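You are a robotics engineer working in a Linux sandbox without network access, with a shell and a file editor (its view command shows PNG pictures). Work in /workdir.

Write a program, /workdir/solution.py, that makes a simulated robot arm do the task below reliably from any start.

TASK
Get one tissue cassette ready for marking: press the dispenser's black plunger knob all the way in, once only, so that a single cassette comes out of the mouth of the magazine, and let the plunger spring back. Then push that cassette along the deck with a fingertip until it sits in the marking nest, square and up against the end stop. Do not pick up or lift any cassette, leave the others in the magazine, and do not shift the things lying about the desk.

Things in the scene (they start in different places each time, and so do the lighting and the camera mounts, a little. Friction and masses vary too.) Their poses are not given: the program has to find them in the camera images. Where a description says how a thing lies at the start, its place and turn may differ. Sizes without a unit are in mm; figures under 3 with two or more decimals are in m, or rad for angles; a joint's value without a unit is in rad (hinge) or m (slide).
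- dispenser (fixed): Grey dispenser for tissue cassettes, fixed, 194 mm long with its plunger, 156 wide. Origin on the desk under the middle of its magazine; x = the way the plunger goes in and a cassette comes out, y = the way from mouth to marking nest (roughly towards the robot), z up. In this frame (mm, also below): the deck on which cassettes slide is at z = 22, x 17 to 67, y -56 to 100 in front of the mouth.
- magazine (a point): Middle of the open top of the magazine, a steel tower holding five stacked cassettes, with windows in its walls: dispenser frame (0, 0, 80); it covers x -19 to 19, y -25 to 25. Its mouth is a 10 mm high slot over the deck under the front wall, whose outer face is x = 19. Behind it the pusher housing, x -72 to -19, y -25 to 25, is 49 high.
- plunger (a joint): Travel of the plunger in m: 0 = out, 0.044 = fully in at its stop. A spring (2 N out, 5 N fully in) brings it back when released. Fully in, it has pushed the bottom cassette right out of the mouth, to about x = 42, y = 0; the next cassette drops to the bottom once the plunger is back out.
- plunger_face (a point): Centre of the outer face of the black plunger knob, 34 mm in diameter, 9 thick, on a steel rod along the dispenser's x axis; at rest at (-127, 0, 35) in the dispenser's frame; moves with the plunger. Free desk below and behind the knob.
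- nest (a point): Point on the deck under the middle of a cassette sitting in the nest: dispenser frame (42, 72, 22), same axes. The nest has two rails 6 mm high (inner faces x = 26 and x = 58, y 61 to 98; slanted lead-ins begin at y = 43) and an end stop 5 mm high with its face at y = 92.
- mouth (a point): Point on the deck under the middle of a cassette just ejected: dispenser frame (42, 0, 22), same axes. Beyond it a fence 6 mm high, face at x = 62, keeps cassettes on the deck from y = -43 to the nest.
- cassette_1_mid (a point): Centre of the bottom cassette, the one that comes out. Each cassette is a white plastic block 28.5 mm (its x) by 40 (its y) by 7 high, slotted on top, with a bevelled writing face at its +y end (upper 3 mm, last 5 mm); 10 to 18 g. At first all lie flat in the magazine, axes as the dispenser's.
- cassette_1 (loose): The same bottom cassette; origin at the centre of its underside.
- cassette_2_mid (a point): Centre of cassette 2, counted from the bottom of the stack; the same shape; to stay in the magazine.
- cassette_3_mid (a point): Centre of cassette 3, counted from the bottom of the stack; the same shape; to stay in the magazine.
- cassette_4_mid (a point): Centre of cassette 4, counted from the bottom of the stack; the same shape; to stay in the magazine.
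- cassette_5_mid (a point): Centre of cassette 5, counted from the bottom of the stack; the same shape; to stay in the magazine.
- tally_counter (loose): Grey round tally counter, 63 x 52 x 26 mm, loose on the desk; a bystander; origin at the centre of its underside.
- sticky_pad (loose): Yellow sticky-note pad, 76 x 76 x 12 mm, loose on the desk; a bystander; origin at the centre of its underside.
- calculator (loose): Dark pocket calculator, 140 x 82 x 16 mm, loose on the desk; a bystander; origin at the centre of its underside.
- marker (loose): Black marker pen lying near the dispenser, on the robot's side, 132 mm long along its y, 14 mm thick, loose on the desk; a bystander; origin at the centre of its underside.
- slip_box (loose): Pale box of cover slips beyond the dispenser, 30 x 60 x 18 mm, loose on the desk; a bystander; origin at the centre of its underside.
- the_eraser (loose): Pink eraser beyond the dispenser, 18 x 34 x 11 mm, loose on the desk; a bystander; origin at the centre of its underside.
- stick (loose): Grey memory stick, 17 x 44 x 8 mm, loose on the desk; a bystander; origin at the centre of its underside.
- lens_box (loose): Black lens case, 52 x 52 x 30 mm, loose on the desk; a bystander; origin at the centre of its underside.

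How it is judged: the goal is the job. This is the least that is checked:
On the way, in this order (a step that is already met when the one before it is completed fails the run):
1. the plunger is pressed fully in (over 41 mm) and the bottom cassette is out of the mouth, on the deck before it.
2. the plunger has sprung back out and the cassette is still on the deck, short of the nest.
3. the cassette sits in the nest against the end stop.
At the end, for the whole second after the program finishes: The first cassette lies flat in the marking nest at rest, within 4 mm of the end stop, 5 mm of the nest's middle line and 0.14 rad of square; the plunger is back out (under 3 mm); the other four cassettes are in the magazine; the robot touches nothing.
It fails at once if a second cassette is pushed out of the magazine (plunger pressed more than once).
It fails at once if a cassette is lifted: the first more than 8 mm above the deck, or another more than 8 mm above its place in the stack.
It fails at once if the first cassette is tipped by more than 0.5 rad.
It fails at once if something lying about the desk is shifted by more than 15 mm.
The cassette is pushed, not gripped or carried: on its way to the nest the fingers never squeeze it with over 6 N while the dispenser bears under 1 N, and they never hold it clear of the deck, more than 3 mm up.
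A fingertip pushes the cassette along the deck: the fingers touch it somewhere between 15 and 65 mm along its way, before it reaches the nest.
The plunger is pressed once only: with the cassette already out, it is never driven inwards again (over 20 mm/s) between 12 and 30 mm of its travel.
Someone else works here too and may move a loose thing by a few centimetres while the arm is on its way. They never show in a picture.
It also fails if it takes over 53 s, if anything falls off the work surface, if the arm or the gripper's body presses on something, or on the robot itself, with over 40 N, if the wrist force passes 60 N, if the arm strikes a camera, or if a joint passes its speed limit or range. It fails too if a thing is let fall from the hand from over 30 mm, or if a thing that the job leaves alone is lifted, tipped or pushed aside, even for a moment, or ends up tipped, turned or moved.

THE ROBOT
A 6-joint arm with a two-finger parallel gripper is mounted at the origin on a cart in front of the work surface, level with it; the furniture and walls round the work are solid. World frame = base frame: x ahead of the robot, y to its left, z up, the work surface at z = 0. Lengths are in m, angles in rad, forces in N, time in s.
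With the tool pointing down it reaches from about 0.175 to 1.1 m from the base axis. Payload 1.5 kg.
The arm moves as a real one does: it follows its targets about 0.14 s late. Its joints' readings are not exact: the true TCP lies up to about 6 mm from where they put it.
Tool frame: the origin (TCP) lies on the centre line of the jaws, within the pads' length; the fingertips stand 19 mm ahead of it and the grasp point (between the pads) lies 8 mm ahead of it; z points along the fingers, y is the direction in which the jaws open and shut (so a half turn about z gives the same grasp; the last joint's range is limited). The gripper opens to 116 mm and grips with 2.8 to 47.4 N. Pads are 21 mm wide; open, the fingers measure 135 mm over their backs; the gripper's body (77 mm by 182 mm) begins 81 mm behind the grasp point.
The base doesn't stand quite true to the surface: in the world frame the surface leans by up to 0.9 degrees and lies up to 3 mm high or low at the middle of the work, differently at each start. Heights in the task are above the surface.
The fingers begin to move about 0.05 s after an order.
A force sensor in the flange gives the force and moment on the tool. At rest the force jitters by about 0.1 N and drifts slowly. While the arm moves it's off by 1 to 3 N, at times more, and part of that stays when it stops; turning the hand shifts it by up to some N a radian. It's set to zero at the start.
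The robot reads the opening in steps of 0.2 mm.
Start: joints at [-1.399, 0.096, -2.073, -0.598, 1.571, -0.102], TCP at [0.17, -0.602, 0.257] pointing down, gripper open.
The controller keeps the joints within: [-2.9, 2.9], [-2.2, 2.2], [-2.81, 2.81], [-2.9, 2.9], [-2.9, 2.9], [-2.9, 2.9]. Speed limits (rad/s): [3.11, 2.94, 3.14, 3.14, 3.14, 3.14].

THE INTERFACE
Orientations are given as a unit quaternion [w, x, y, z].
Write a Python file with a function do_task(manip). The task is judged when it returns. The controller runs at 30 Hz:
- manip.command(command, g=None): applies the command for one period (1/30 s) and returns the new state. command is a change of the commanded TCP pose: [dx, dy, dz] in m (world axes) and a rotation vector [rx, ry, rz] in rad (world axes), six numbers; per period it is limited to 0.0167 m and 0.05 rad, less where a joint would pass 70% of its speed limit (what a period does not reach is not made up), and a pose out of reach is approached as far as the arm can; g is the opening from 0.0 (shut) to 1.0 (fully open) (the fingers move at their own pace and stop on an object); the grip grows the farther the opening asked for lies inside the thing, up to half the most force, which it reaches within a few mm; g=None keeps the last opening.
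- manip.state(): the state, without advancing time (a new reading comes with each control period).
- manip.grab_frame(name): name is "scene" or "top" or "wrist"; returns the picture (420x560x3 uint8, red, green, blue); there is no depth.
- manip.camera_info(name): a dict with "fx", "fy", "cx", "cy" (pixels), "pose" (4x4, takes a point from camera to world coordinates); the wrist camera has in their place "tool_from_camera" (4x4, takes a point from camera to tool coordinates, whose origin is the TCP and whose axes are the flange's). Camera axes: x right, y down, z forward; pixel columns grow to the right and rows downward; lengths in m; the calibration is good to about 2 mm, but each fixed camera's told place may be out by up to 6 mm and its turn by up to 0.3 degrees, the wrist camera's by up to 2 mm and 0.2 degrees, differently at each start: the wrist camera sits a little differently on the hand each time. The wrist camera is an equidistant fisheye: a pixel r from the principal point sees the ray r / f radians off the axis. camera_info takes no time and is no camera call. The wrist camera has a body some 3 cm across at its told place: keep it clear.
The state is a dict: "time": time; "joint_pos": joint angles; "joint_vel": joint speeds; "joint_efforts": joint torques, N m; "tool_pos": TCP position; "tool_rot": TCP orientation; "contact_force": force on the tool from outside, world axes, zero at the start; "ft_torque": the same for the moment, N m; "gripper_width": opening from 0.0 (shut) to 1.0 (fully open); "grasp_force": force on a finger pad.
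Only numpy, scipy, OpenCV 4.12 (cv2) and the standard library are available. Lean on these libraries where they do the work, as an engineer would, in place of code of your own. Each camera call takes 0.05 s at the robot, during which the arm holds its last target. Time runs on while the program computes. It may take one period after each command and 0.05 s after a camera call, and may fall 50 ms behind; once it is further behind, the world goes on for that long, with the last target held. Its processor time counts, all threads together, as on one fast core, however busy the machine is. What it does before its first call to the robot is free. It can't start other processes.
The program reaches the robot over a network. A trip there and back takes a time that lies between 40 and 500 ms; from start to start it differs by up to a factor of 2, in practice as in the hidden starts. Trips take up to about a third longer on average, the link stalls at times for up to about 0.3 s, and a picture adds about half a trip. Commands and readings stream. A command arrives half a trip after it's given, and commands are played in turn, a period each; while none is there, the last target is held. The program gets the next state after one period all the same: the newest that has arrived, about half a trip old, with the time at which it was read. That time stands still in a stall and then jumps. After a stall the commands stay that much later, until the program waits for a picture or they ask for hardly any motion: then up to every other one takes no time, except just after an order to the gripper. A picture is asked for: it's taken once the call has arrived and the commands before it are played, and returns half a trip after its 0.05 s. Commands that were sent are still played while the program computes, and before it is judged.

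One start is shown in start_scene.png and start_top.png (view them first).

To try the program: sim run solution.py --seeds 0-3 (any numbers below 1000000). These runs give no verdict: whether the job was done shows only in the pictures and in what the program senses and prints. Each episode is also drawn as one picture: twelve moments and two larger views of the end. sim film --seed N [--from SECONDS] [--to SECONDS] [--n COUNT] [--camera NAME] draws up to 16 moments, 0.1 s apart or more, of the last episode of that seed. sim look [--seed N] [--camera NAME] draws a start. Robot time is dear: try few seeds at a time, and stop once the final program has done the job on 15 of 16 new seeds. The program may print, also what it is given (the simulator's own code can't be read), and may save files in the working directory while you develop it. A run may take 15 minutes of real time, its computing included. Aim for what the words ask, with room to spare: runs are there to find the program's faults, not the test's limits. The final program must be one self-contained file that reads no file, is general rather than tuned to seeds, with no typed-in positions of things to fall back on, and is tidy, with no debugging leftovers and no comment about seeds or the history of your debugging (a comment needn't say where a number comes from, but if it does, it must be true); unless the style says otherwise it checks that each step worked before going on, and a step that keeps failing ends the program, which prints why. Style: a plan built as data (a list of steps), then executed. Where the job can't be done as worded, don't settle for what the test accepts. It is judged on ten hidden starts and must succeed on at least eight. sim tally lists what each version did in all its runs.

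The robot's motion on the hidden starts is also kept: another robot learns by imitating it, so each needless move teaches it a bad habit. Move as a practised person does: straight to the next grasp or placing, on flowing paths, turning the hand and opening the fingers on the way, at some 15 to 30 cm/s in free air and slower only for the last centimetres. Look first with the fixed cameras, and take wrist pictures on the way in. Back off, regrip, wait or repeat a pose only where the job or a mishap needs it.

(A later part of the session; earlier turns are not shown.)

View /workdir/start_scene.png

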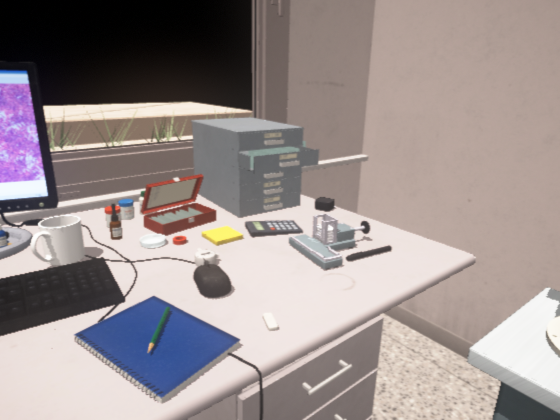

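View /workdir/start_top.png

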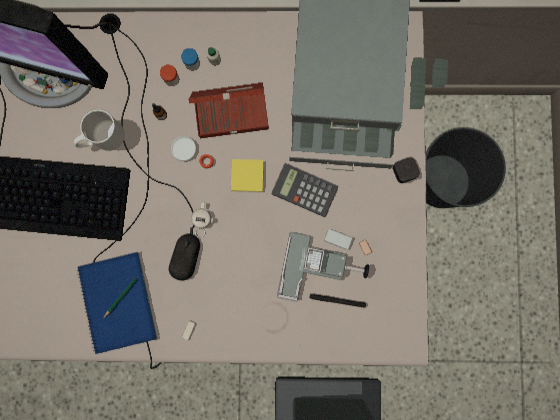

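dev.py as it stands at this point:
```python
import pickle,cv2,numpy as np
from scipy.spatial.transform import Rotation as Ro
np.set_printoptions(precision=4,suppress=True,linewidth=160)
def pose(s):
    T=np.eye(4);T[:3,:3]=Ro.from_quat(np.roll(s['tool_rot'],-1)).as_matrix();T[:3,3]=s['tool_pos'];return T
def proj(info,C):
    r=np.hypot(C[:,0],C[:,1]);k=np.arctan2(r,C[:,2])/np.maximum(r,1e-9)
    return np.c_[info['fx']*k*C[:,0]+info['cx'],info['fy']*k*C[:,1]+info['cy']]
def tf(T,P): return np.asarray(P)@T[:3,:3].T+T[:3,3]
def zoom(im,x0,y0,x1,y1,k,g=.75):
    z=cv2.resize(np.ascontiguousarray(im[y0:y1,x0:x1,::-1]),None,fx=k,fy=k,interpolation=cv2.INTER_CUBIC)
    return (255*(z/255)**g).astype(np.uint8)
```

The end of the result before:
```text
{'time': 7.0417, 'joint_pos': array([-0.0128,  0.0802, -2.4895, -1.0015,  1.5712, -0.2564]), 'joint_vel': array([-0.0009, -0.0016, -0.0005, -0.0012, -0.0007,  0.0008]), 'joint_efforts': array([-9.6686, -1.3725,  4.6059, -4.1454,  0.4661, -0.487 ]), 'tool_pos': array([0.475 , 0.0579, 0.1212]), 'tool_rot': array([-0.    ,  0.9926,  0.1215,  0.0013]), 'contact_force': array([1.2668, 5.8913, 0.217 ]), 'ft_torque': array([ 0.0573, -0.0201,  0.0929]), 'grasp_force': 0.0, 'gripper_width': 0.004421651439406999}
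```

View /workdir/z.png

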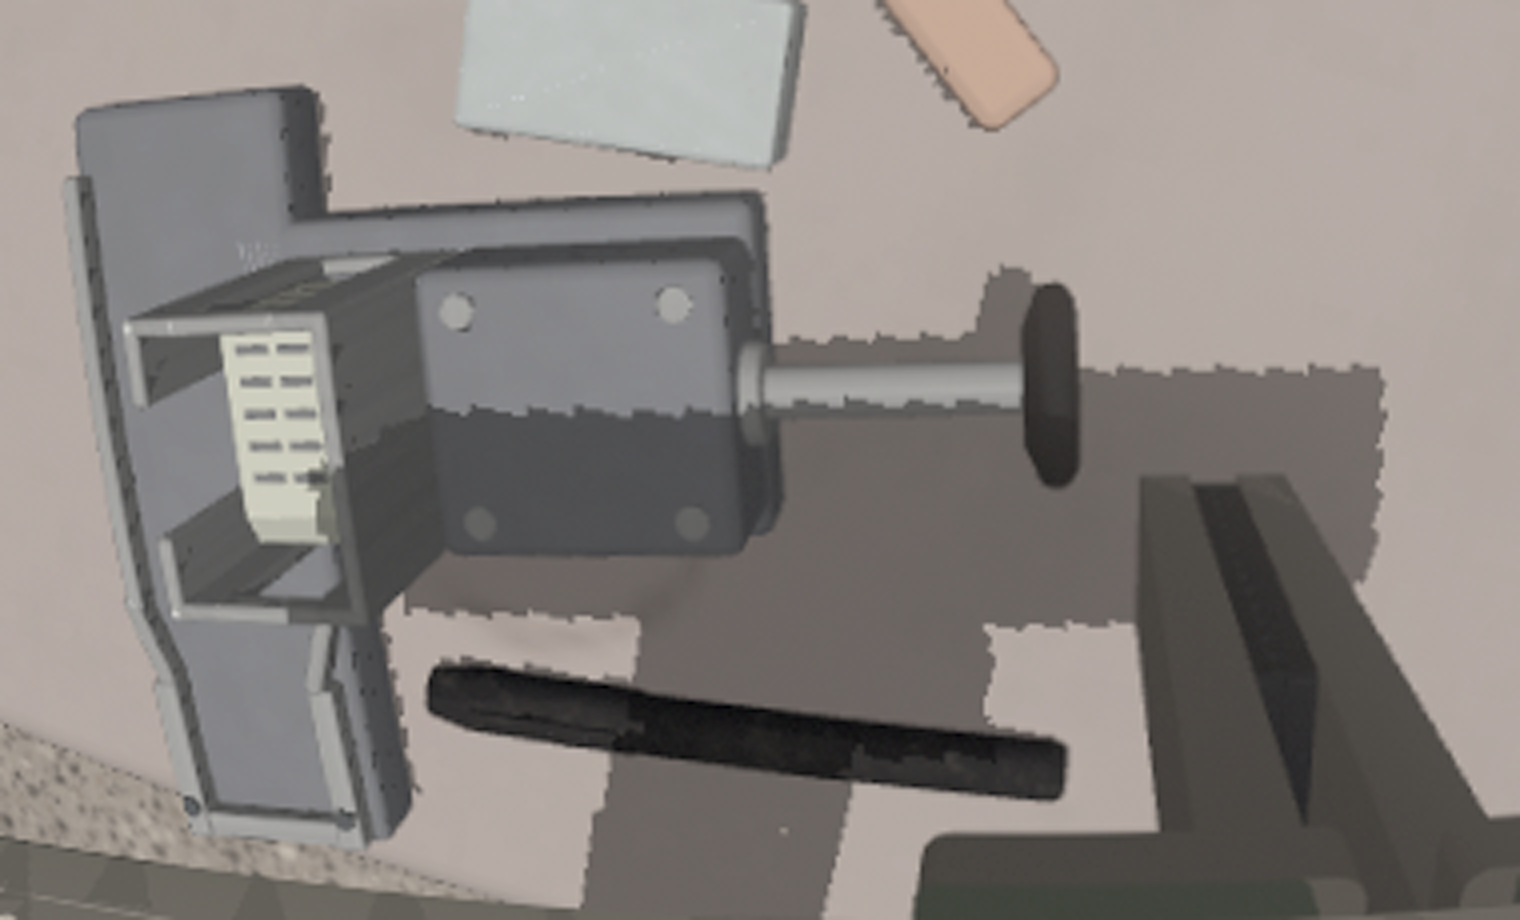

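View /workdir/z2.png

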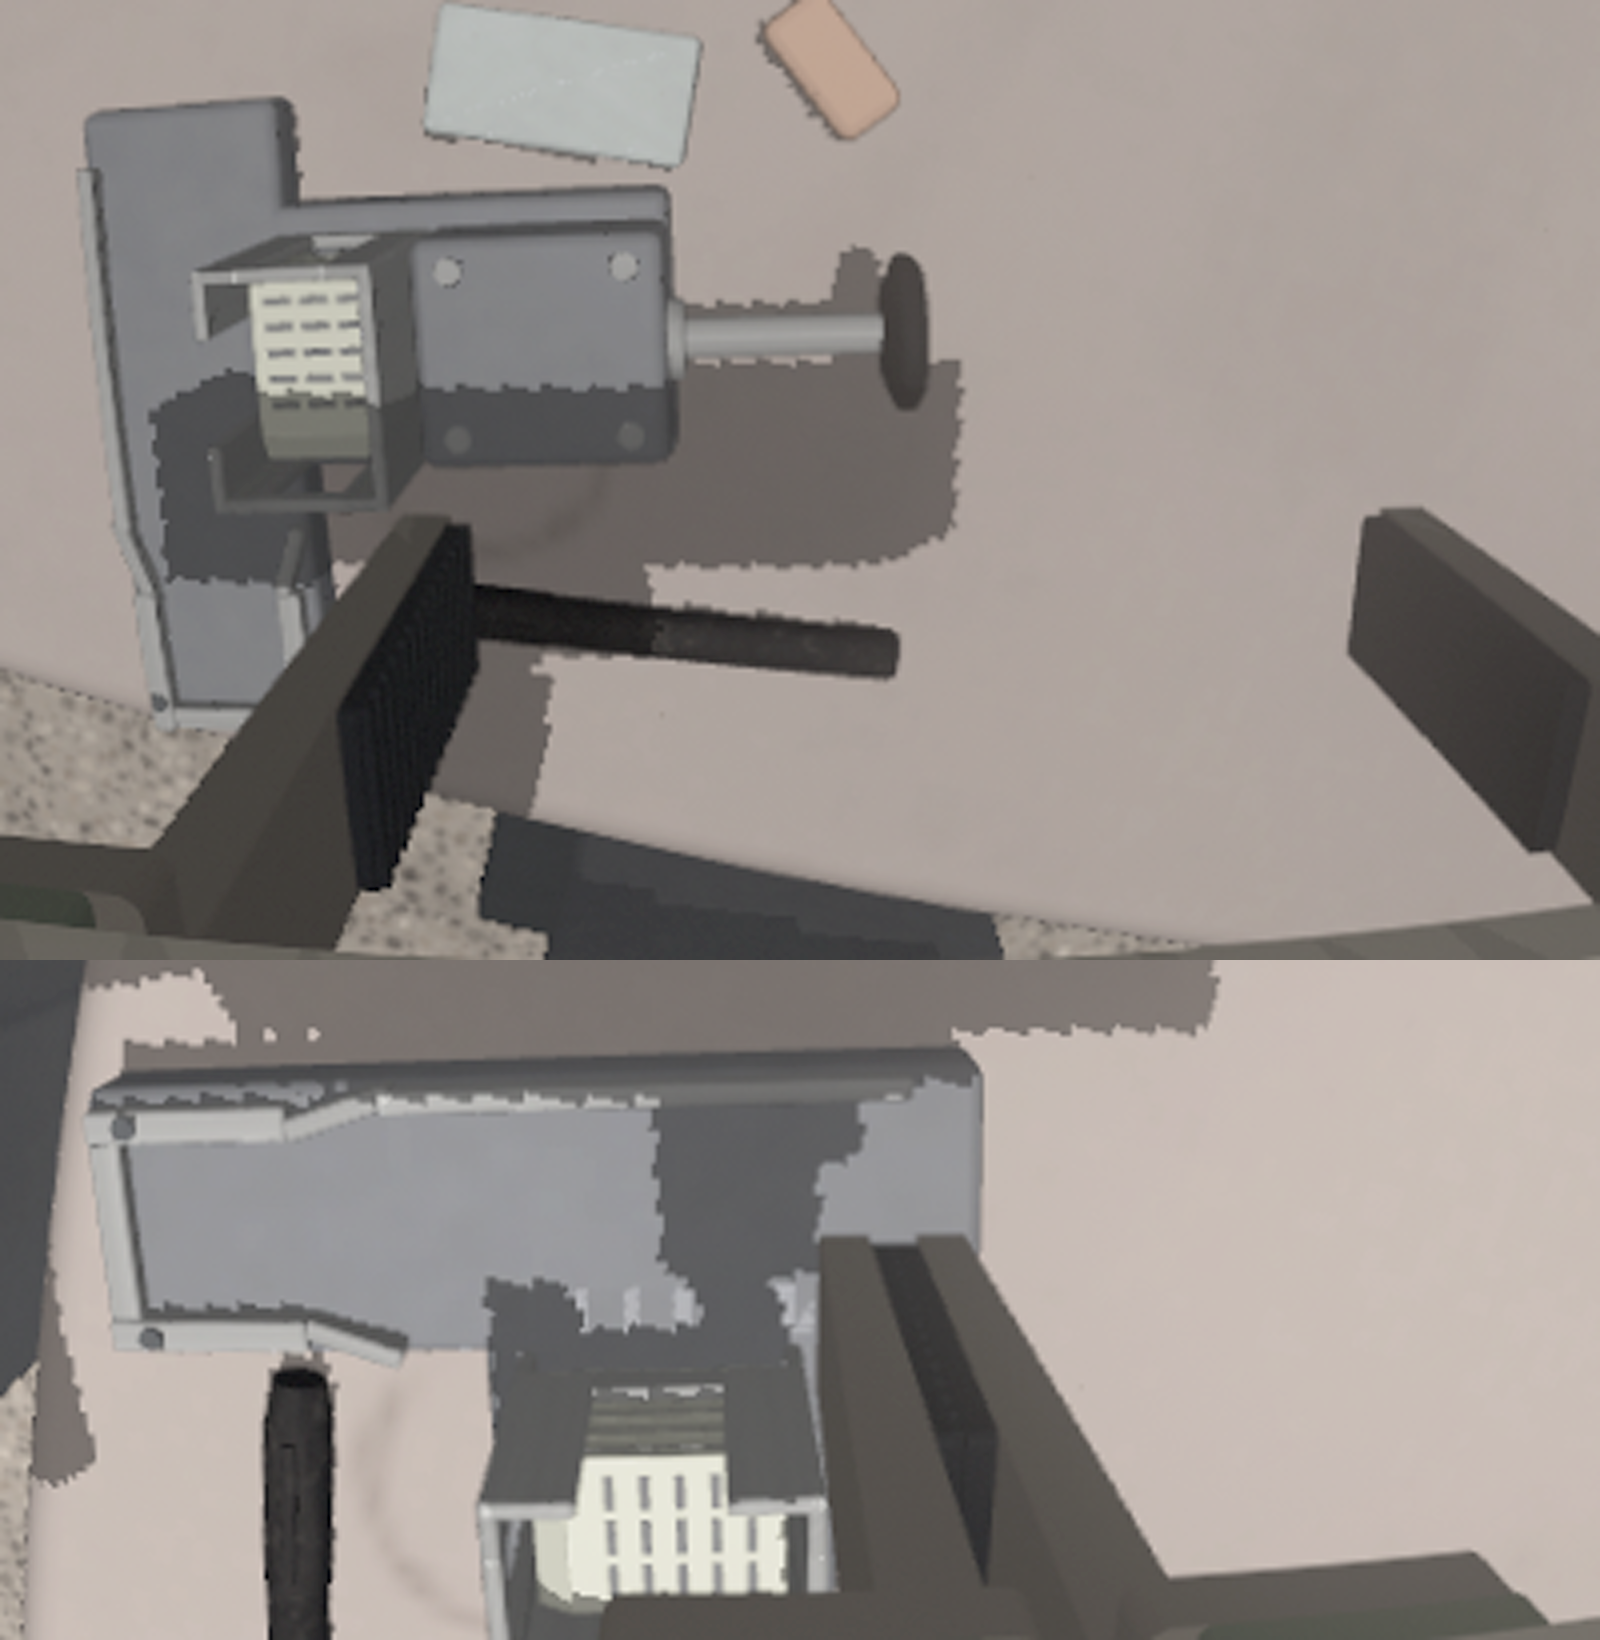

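```bash
cd /workdir; cat > m1.py <<'E'
from dev import *
from scipy.optimize import least_squares
d=pickle.load(open('data/probe2.pkl','rb'));s=d['shots'];I=d['info']['wrist']
def px(k,u,v):
    x0,y0={2:(20,120),1:(90,110),9:(100,170-240)}[k]
    return [x0+(u+.5)/4-.5,y0+(v+.5)/4-.5]
obs=[(2,(19,-25,80),(123,318)),(2,(-19,-25,80),(326,313)),(2,(-19,25,80),(366,624)),(2,(19,25,80),(173,616)),
(1,(19,-25,80),(191,271)),(1,(-19,-25,80),(368,265)),(1,(-19,25,80),(388,509)),(1,(19,25,80),(217,511)),
(9,(19,25,80),(477,1505)),(9,(19,-25,80),(827,1496)),(9,(58,61,28),(285,1141)),(9,(26,61,28),(308,1322)),(2,(62,-43,28),(79,178)),(1,(62,-43,28),(91,170)),(2,(26,61,28),(313,692)),(1,(26,61,28),(279,591)),(2,(-122.5,0,35),(1052,385)),(1,(-122.5,0,35),(905,331))]
def T(x):
    M=np.eye(4);M[:3,:3]=Ro.from_rotvec(x[3:]).as_matrix();M[:3,3]=x[:3];return M
C=[np.linalg.inv(pose(k['state'])@I['tool_from_camera']) for k in s]
f=lambda x:np.concatenate([proj(I,tf(C[k]@T(x),[np.array(P)/1e3]))[0]-px(k,*uv) for k,P,uv in obs])
r=least_squares(f,np.r_[d['o'],0,0,d['yaw']]);print(r.x,r.fun.reshape(-1,2))
W=T(r.x);np.save('data/W2.npy',W)
def ray(k,u,v):
    q=(np.array(px(k,u,v))-[I['cx'],I['cy']])/I['fx'];a=np.hypot(*q);M=np.linalg.inv(C[k]@W)
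    return M[:3,3]*1e3,M[:3,:3]@np.r_[q/a*np.sin(a),np.cos(a)]
def on(k,u,v,z):
    o,r=ray(k,u,v);return (o+r*(z-o[2])/r[2]).round(1)
for n,a in dict(screw=[(2,456,312,50),(2,673,305,50),(2,480,523,50),(2,692,523,50),(1,447,272,50),(1,623,266,50)],base=[(2,740,192,0),(2,740,205,22),(2,340,212,0),(2,765,215,0),(1,640,186,0),(1,671,210,0)],
 fence=[(2,64,178,28),(1,77,170,28),(9,375,1095,28),(9,375,1114,28),(9,285,1108,28),(9,90,1112,28),(9,112,1350,28),(9,305,1352,28),(9,400,1365,28),(9,408,1346,28),(9,90,1150,27),(9,118,1150,27)],mag=[(2,138,335,80),(2,313,329,80),(2,144,405,80),(2,170,536,80),(9,576,1505,80),(9,727,1503,80)],rod=[(2,900,364,35),(2,900,412,35),(2,1023,385,35),(2,1079,385,35),(2,765,390,35)],deck=[(2,200,94,0),(2,78,150,22),(2,325,170,0),(9,500,1060,0),(9,981,1150,22),(9,450,1348,22)]).items():
    print(n,[tuple(map(float,on(*b))) for b in a])
for k in (1,2,9,10):print(np.linalg.inv(C[k]@W)[:3,3])
# fingers
M=I['tool_from_camera']
for k,u,v in [(2,1141,477),(2,1284,476),(1,403,517),(1,449,517),(1,1423,508),(1,1380,510),(1,1365,518),(1,1348,652),(1,470,526),(1,479,662)]:
    q=(np.array(px(k,u,v))-[I['cx'],I['cy']])/I['fx'];a=np.hypot(*q);r=M[:3,:3]@np.r_[q/a*np.sin(a),np.cos(a)]
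    print((M[:3,3]+r*(.019-M[2,3])/r[2])*1e3)
im=np.hstack([s[k]['wrist'] for k in (1,2,9)]).astype(np.float32)+4
L=np.log(cv2.GaussianBlur(im,(0,0),.7))
cv2.imwrite('z.png',np.vstack([np.clip(128+900*(L[...,0]-L[...,1]),0,255),np.clip(128+600*(L[...,0]-L[...,2]),0,255)]))
E
python3 m1.py; for s in 4 5 6 7 8 9 10 11 12 13 14 15; do sim look --seed $s --camera top; done | tail -1;  python3 -c "
import cv2,numpy as np
i=[cv2.resize(cv2.imread(f'pics/look_{k}.png')[150:370,180:440],None,fx=1.6,fy=1.6) for k in range(6,18)]
cv2.imwrite('z2.png',np.vstack([np.hstack(i[k:k+4]) for k in (0,4,8)]))"
```

View /workdir/z.png

View /workdir/z2.png

```text
[ 0.4429  0.1971  0.0061 -0.0013  0.0102  1.8455] [[-1.4862 -0.1513]
 [ 0.3609 -1.3116]
 [ 2.3987  2.3084]
 [-0.4995  2.3189]
 [-0.6795 -0.2591]
 [ 1.6239 -1.0992]
 [ 1.9805  1.5811]
 [-0.4523  1.6639]
 [-0.0435 -2.0144]
 [ 2.8605 -2.0257]
 [ 1.2957  0.1359]
 [ 0.3474 -0.0701]
 [-0.3271  0.1318]
 [ 0.7755 -0.0142]
 [-1.0733  0.1669]
 [ 0.0763  1.2713]
 [ 0.8618 -0.4008]
 [ 0.3275 -0.1776]]
screw [(-26.8, -18.1, 50.0), (-63.5, -17.9, 50.0), (-26.6, 17.6, 50.0), (-63.4, 17.8, 50.0), (-26.5, -18.1, 50.0), (-63.3, -18.0, 50.0)]
base [(-65.2, -29.5, 0.0), (-69.5, -29.7, 22.0), (17.6, -29.9, 0.0), (-69.7, -25.0, 0.0), (-63.5, -30.0, 0.0), (-70.6, -24.0, 0.0)]
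fence [(65.5, -43.4, 28.0), (66.5, -43.3, 28.0), (65.4, 45.7, 28.0), (62.2, 46.0, 28.0), (63.7, 61.4, 28.0), (64.2, 96.9, 28.0), (20.6, 99.1, 28.0), (20.4, 62.5, 28.0), (17.8, 45.7, 28.0), (21.4, 43.9, 28.0), (57.3, 98.3, 27.0), (57.2, 92.9, 27.0)]
mag [(15.4, -22.2, 80.0), (-16.2, -22.0, 80.0), (16.2, -11.3, 80.0), (15.6, 9.8, 80.0), (17.6, 11.2, 80.0), (17.3, -9.6, 80.0)]
rod [(-97.1, -4.0, 35.0), (-96.7, 4.1, 35.0), (-117.2, 0.1, 35.0), (-126.4, 0.4, 35.0), (-74.3, -0.2, 35.0)]
deck [(48.5, -56.0, 0.0), (65.6, -48.2, 22.0), (20.1, -38.4, 0.0), (65.3, 28.5, 0.0), (51.3, -54.7, 22.0), (18.5, 37.7, 22.0)]
[-0.0916 -0.0602  0.3548]
[-0.121  -0.0599  0.2751]
[ 0.115  -0.0086  0.2659]
[ 0.0702 -0.1013  0.2667]
[  9.7622 -11.0959  19.    ]
[ 9.7703  7.0619 19.    ]
[  9.4775 -69.121   19.    ]
[  9.5546 -63.0997  19.    ]
[ 9.8784 65.2677 19.    ]
[ 9.7457 58.7531 19.    ]
[ 8.6771 56.6458 19.    ]
[-10.61    56.6837  19.    ]
[  8.3855 -60.4392  19.    ]
[-10.3851 -60.3275  19.    ]
picture: /workdir/pics/look_17.png
[ WARN:0@0.568] global loadsave.cpp:1063 imwrite_ Unsupported depth image for selected encoder is fallbacked to CV_8U.
```

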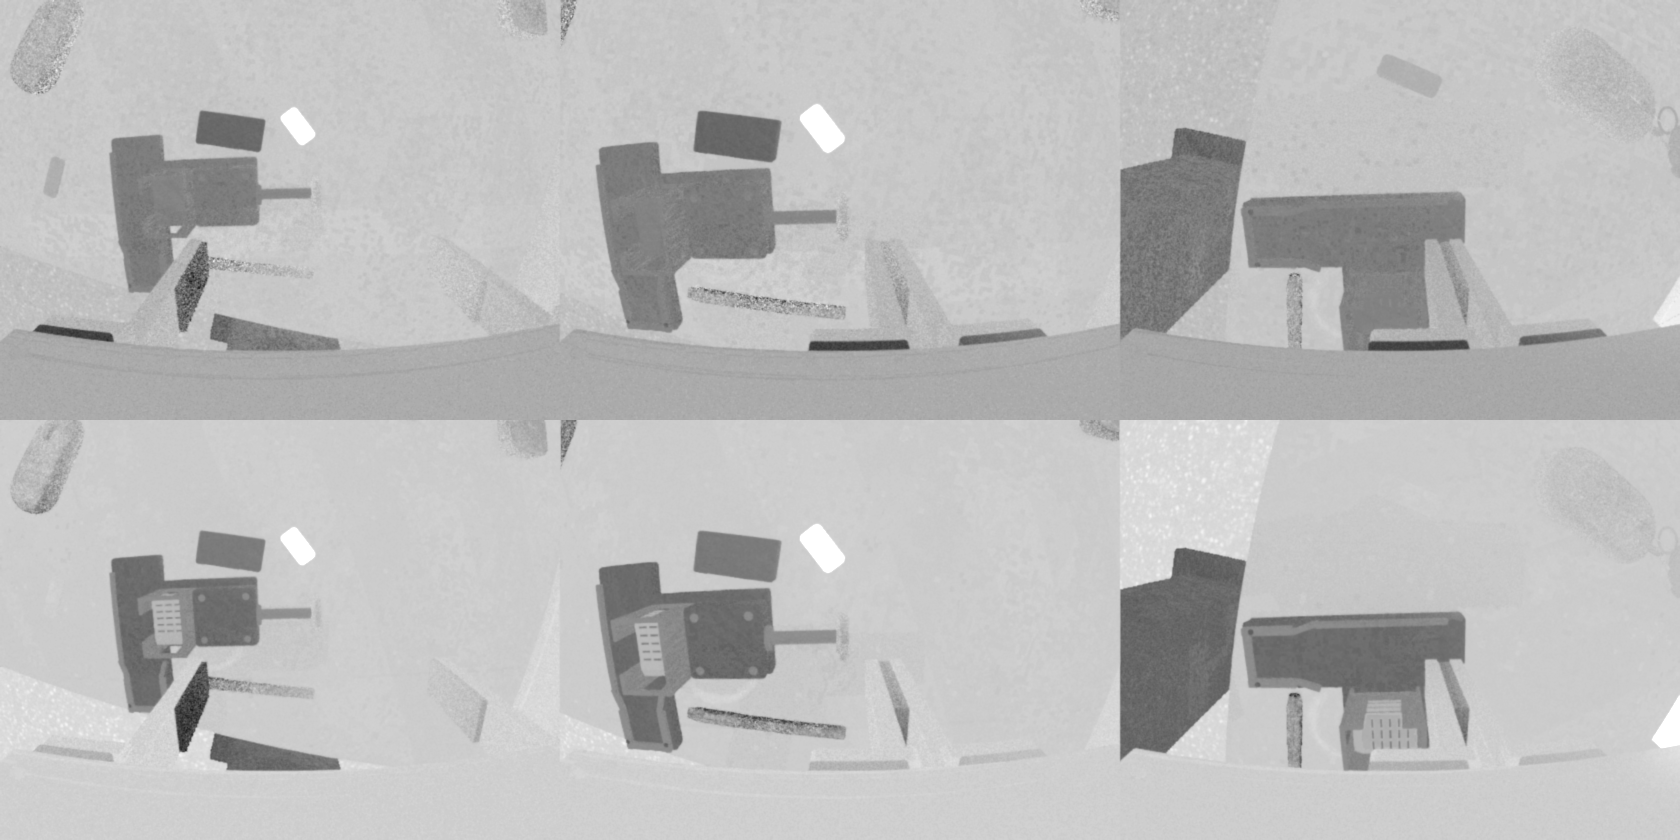

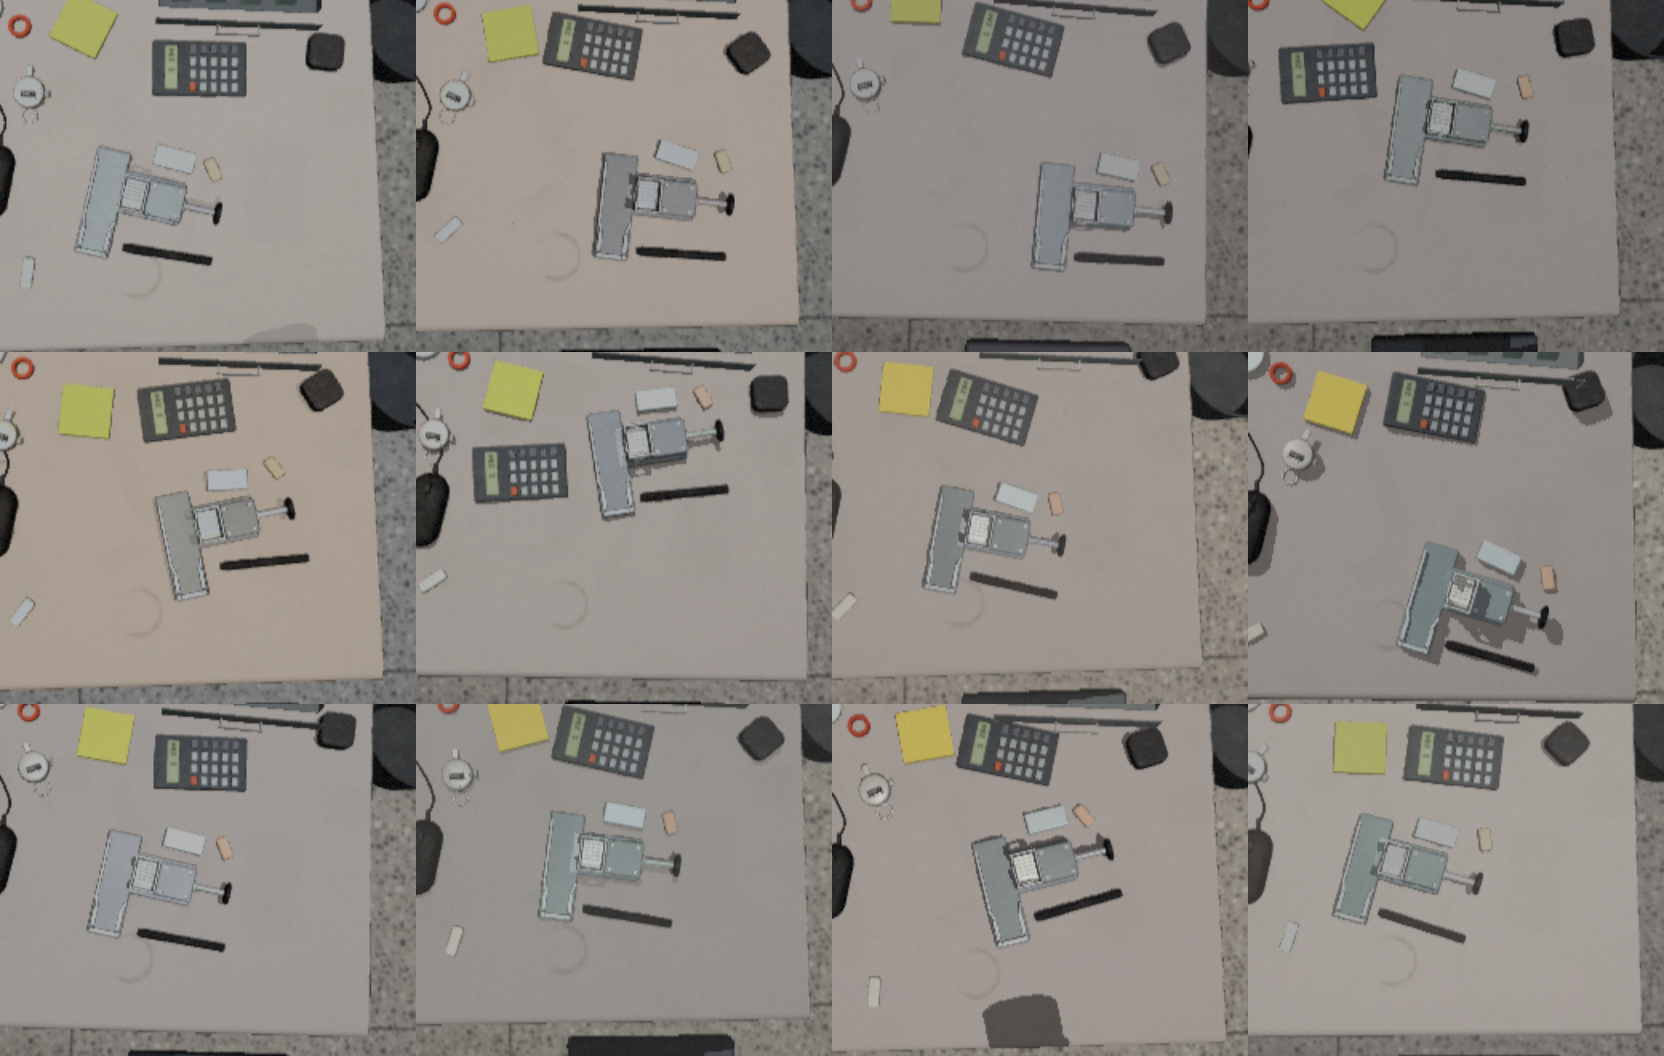

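```bash
cd /workdir; python3 -c "
from dev import *
d=pickle.load(open('data/probe2.pkl','rb'));s=d['shots'][0]
a=zoom(s['scene'],180,100,380,250,5); b=zoom(s['top'],240,40,440,190,5)
cv2.imwrite('z.png',np.vstack([a,b]))
cv2.imwrite('z2.png',np.vstack([zoom(s['wrist'],100,220,560,360,3,.6),zoom(d['shots'][1]['wrist'],100,220,560,360,3,.6),zoom(d['shots'][4]['wrist'],100,220,560,360,3,.6)]))
L=d['log'];t=np.array([x[1]['time'] for x in L]);c=np.array([x[0] for x in L]);p=np.array([x[1]['tool_pos'] for x in L]);f=np.array([x[1]['contact_force'] for x in L])
for i in list(range(100,185,3)):print(i,t[i],(p[i]-c[i])*1e3,f[i],L[i][1]['gripper_width'])
"
```

View /workdir/z.png

View /workdir/z2.png

```text
100 3.8 [-17.3693 -26.3407   0.726 ] [1.8127 5.108  0.0224] 0.9992932253059819
103 3.9083 [-14.5887 -20.1586   0.3265] [-0.0965  5.3373 -0.1756] 0.9992932253059819
106 3.9917 [-11.8894 -17.1322   0.7007] [ 0.028   5.4471 -0.2093] 0.9992932253059819
109 4.1083 [ -6.79   -11.4034   1.2399] [ 1.5935  5.641  -0.1753] 0.9992932253059819
112 4.2083 [-4.0361 -7.7162  1.1516] [ 1.177   5.0455 -0.161 ] 0.9992932253059819
115 4.2833 [-2.7321 -5.5267  0.9527] [ 0.8631  5.626  -0.2485] 0.9992932253059819
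118 4.4 [-1.2012 -2.6172  0.7361] [0.5749 5.438  0.2778] 0.9992932253059819
121 4.5 [-0.4775 -1.3243  0.7286] [0.883  5.4153 0.3573] 0.9992932253059819
124 4.5917 [-0.1814 -0.8892  0.775 ] [ 0.6822  5.2181 -0.3051] 0.9992932253059819
127 4.7 [-0.0575 -0.7428  0.815 ] [ 0.4677  5.0538 -0.1509] 0.9992932253059819
130 4.8083 [ 0.0072 -0.6796  0.8342] [ 0.6232  5.2417 -0.0998] 0.9992932253059819
133 4.9 [ 0.037  -0.6239  0.8272] [0.5459 5.1833 0.1793] 0.9992932253059819
136 5.4583 [ 0.0665 -0.4     1.0091] [ 0.7294  5.2312 -0.087 ] 0.9992932253059819
139 5.5417 [-0.1747  0.5582  3.6243] [1.0145 5.3885 0.288 ] 0.9816066195483537
142 5.6583 [-0.3618  3.0997 10.3696] [0.3881 5.3212 0.2595] 0.8681175659369075
145 5.75 [ 0.1414  7.241  20.4491] [0.6928 6.0026 0.2175] 0.7664195828305465
148 5.85 [ 1.8853 11.7068 30.9662] [0.7562 5.9371 0.8369] 0.6544044130322358
151 5.9417 [ 1.9349 13.7389 36.8901] [0.5314 5.821  0.5612] 0.5497586622996036
154 6.05 [ 1.1699 13.1164 34.8354] [1.2731 5.2018 0.9933] 0.42742630580934327
157 6.1583 [ 1.2883 10.8884 28.417 ] [ 1.4578  5.8712 -0.2136] 0.30509394931908296
160 6.25 [ 1.5619  8.3188 21.0694] [0.8564 6.2685 0.6542] 0.20192208239958628
163 6.35 [ 1.9179  4.9904 11.5377] [ 0.5935  5.298  -0.6263] 0.08990691260127565
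166 6.4583 [1.5836 2.1264 4.2372] [ 0.7705  5.598  -0.2921] 0.010317186691949665
169 6.55 [1.0131 0.8524 1.887 ] [1.203  5.8955 0.1052] 0.004421651439406999
172 6.6583 [0.9006 0.2509 1.6728] [1.0167 5.6762 0.1639] 0.004421651439406999
175 6.7583 [ 0.756  -0.0179  1.5548] [1.1025 5.871  0.4485] 0.004421651439406999
178 6.8583 [ 0.5525 -0.1777  1.4103] [1.2394 6.1692 0.226 ] 0.004421651439406999
181 7.4417 [ 0.2119 -0.4226  1.1132] [1.0208 5.6647 0.4983] 0.004421651439406999
184 7.5417 [ 0.0853 -0.4114  0.9131] [0.9806 5.6558 0.2226] 0.004421651439406999
```

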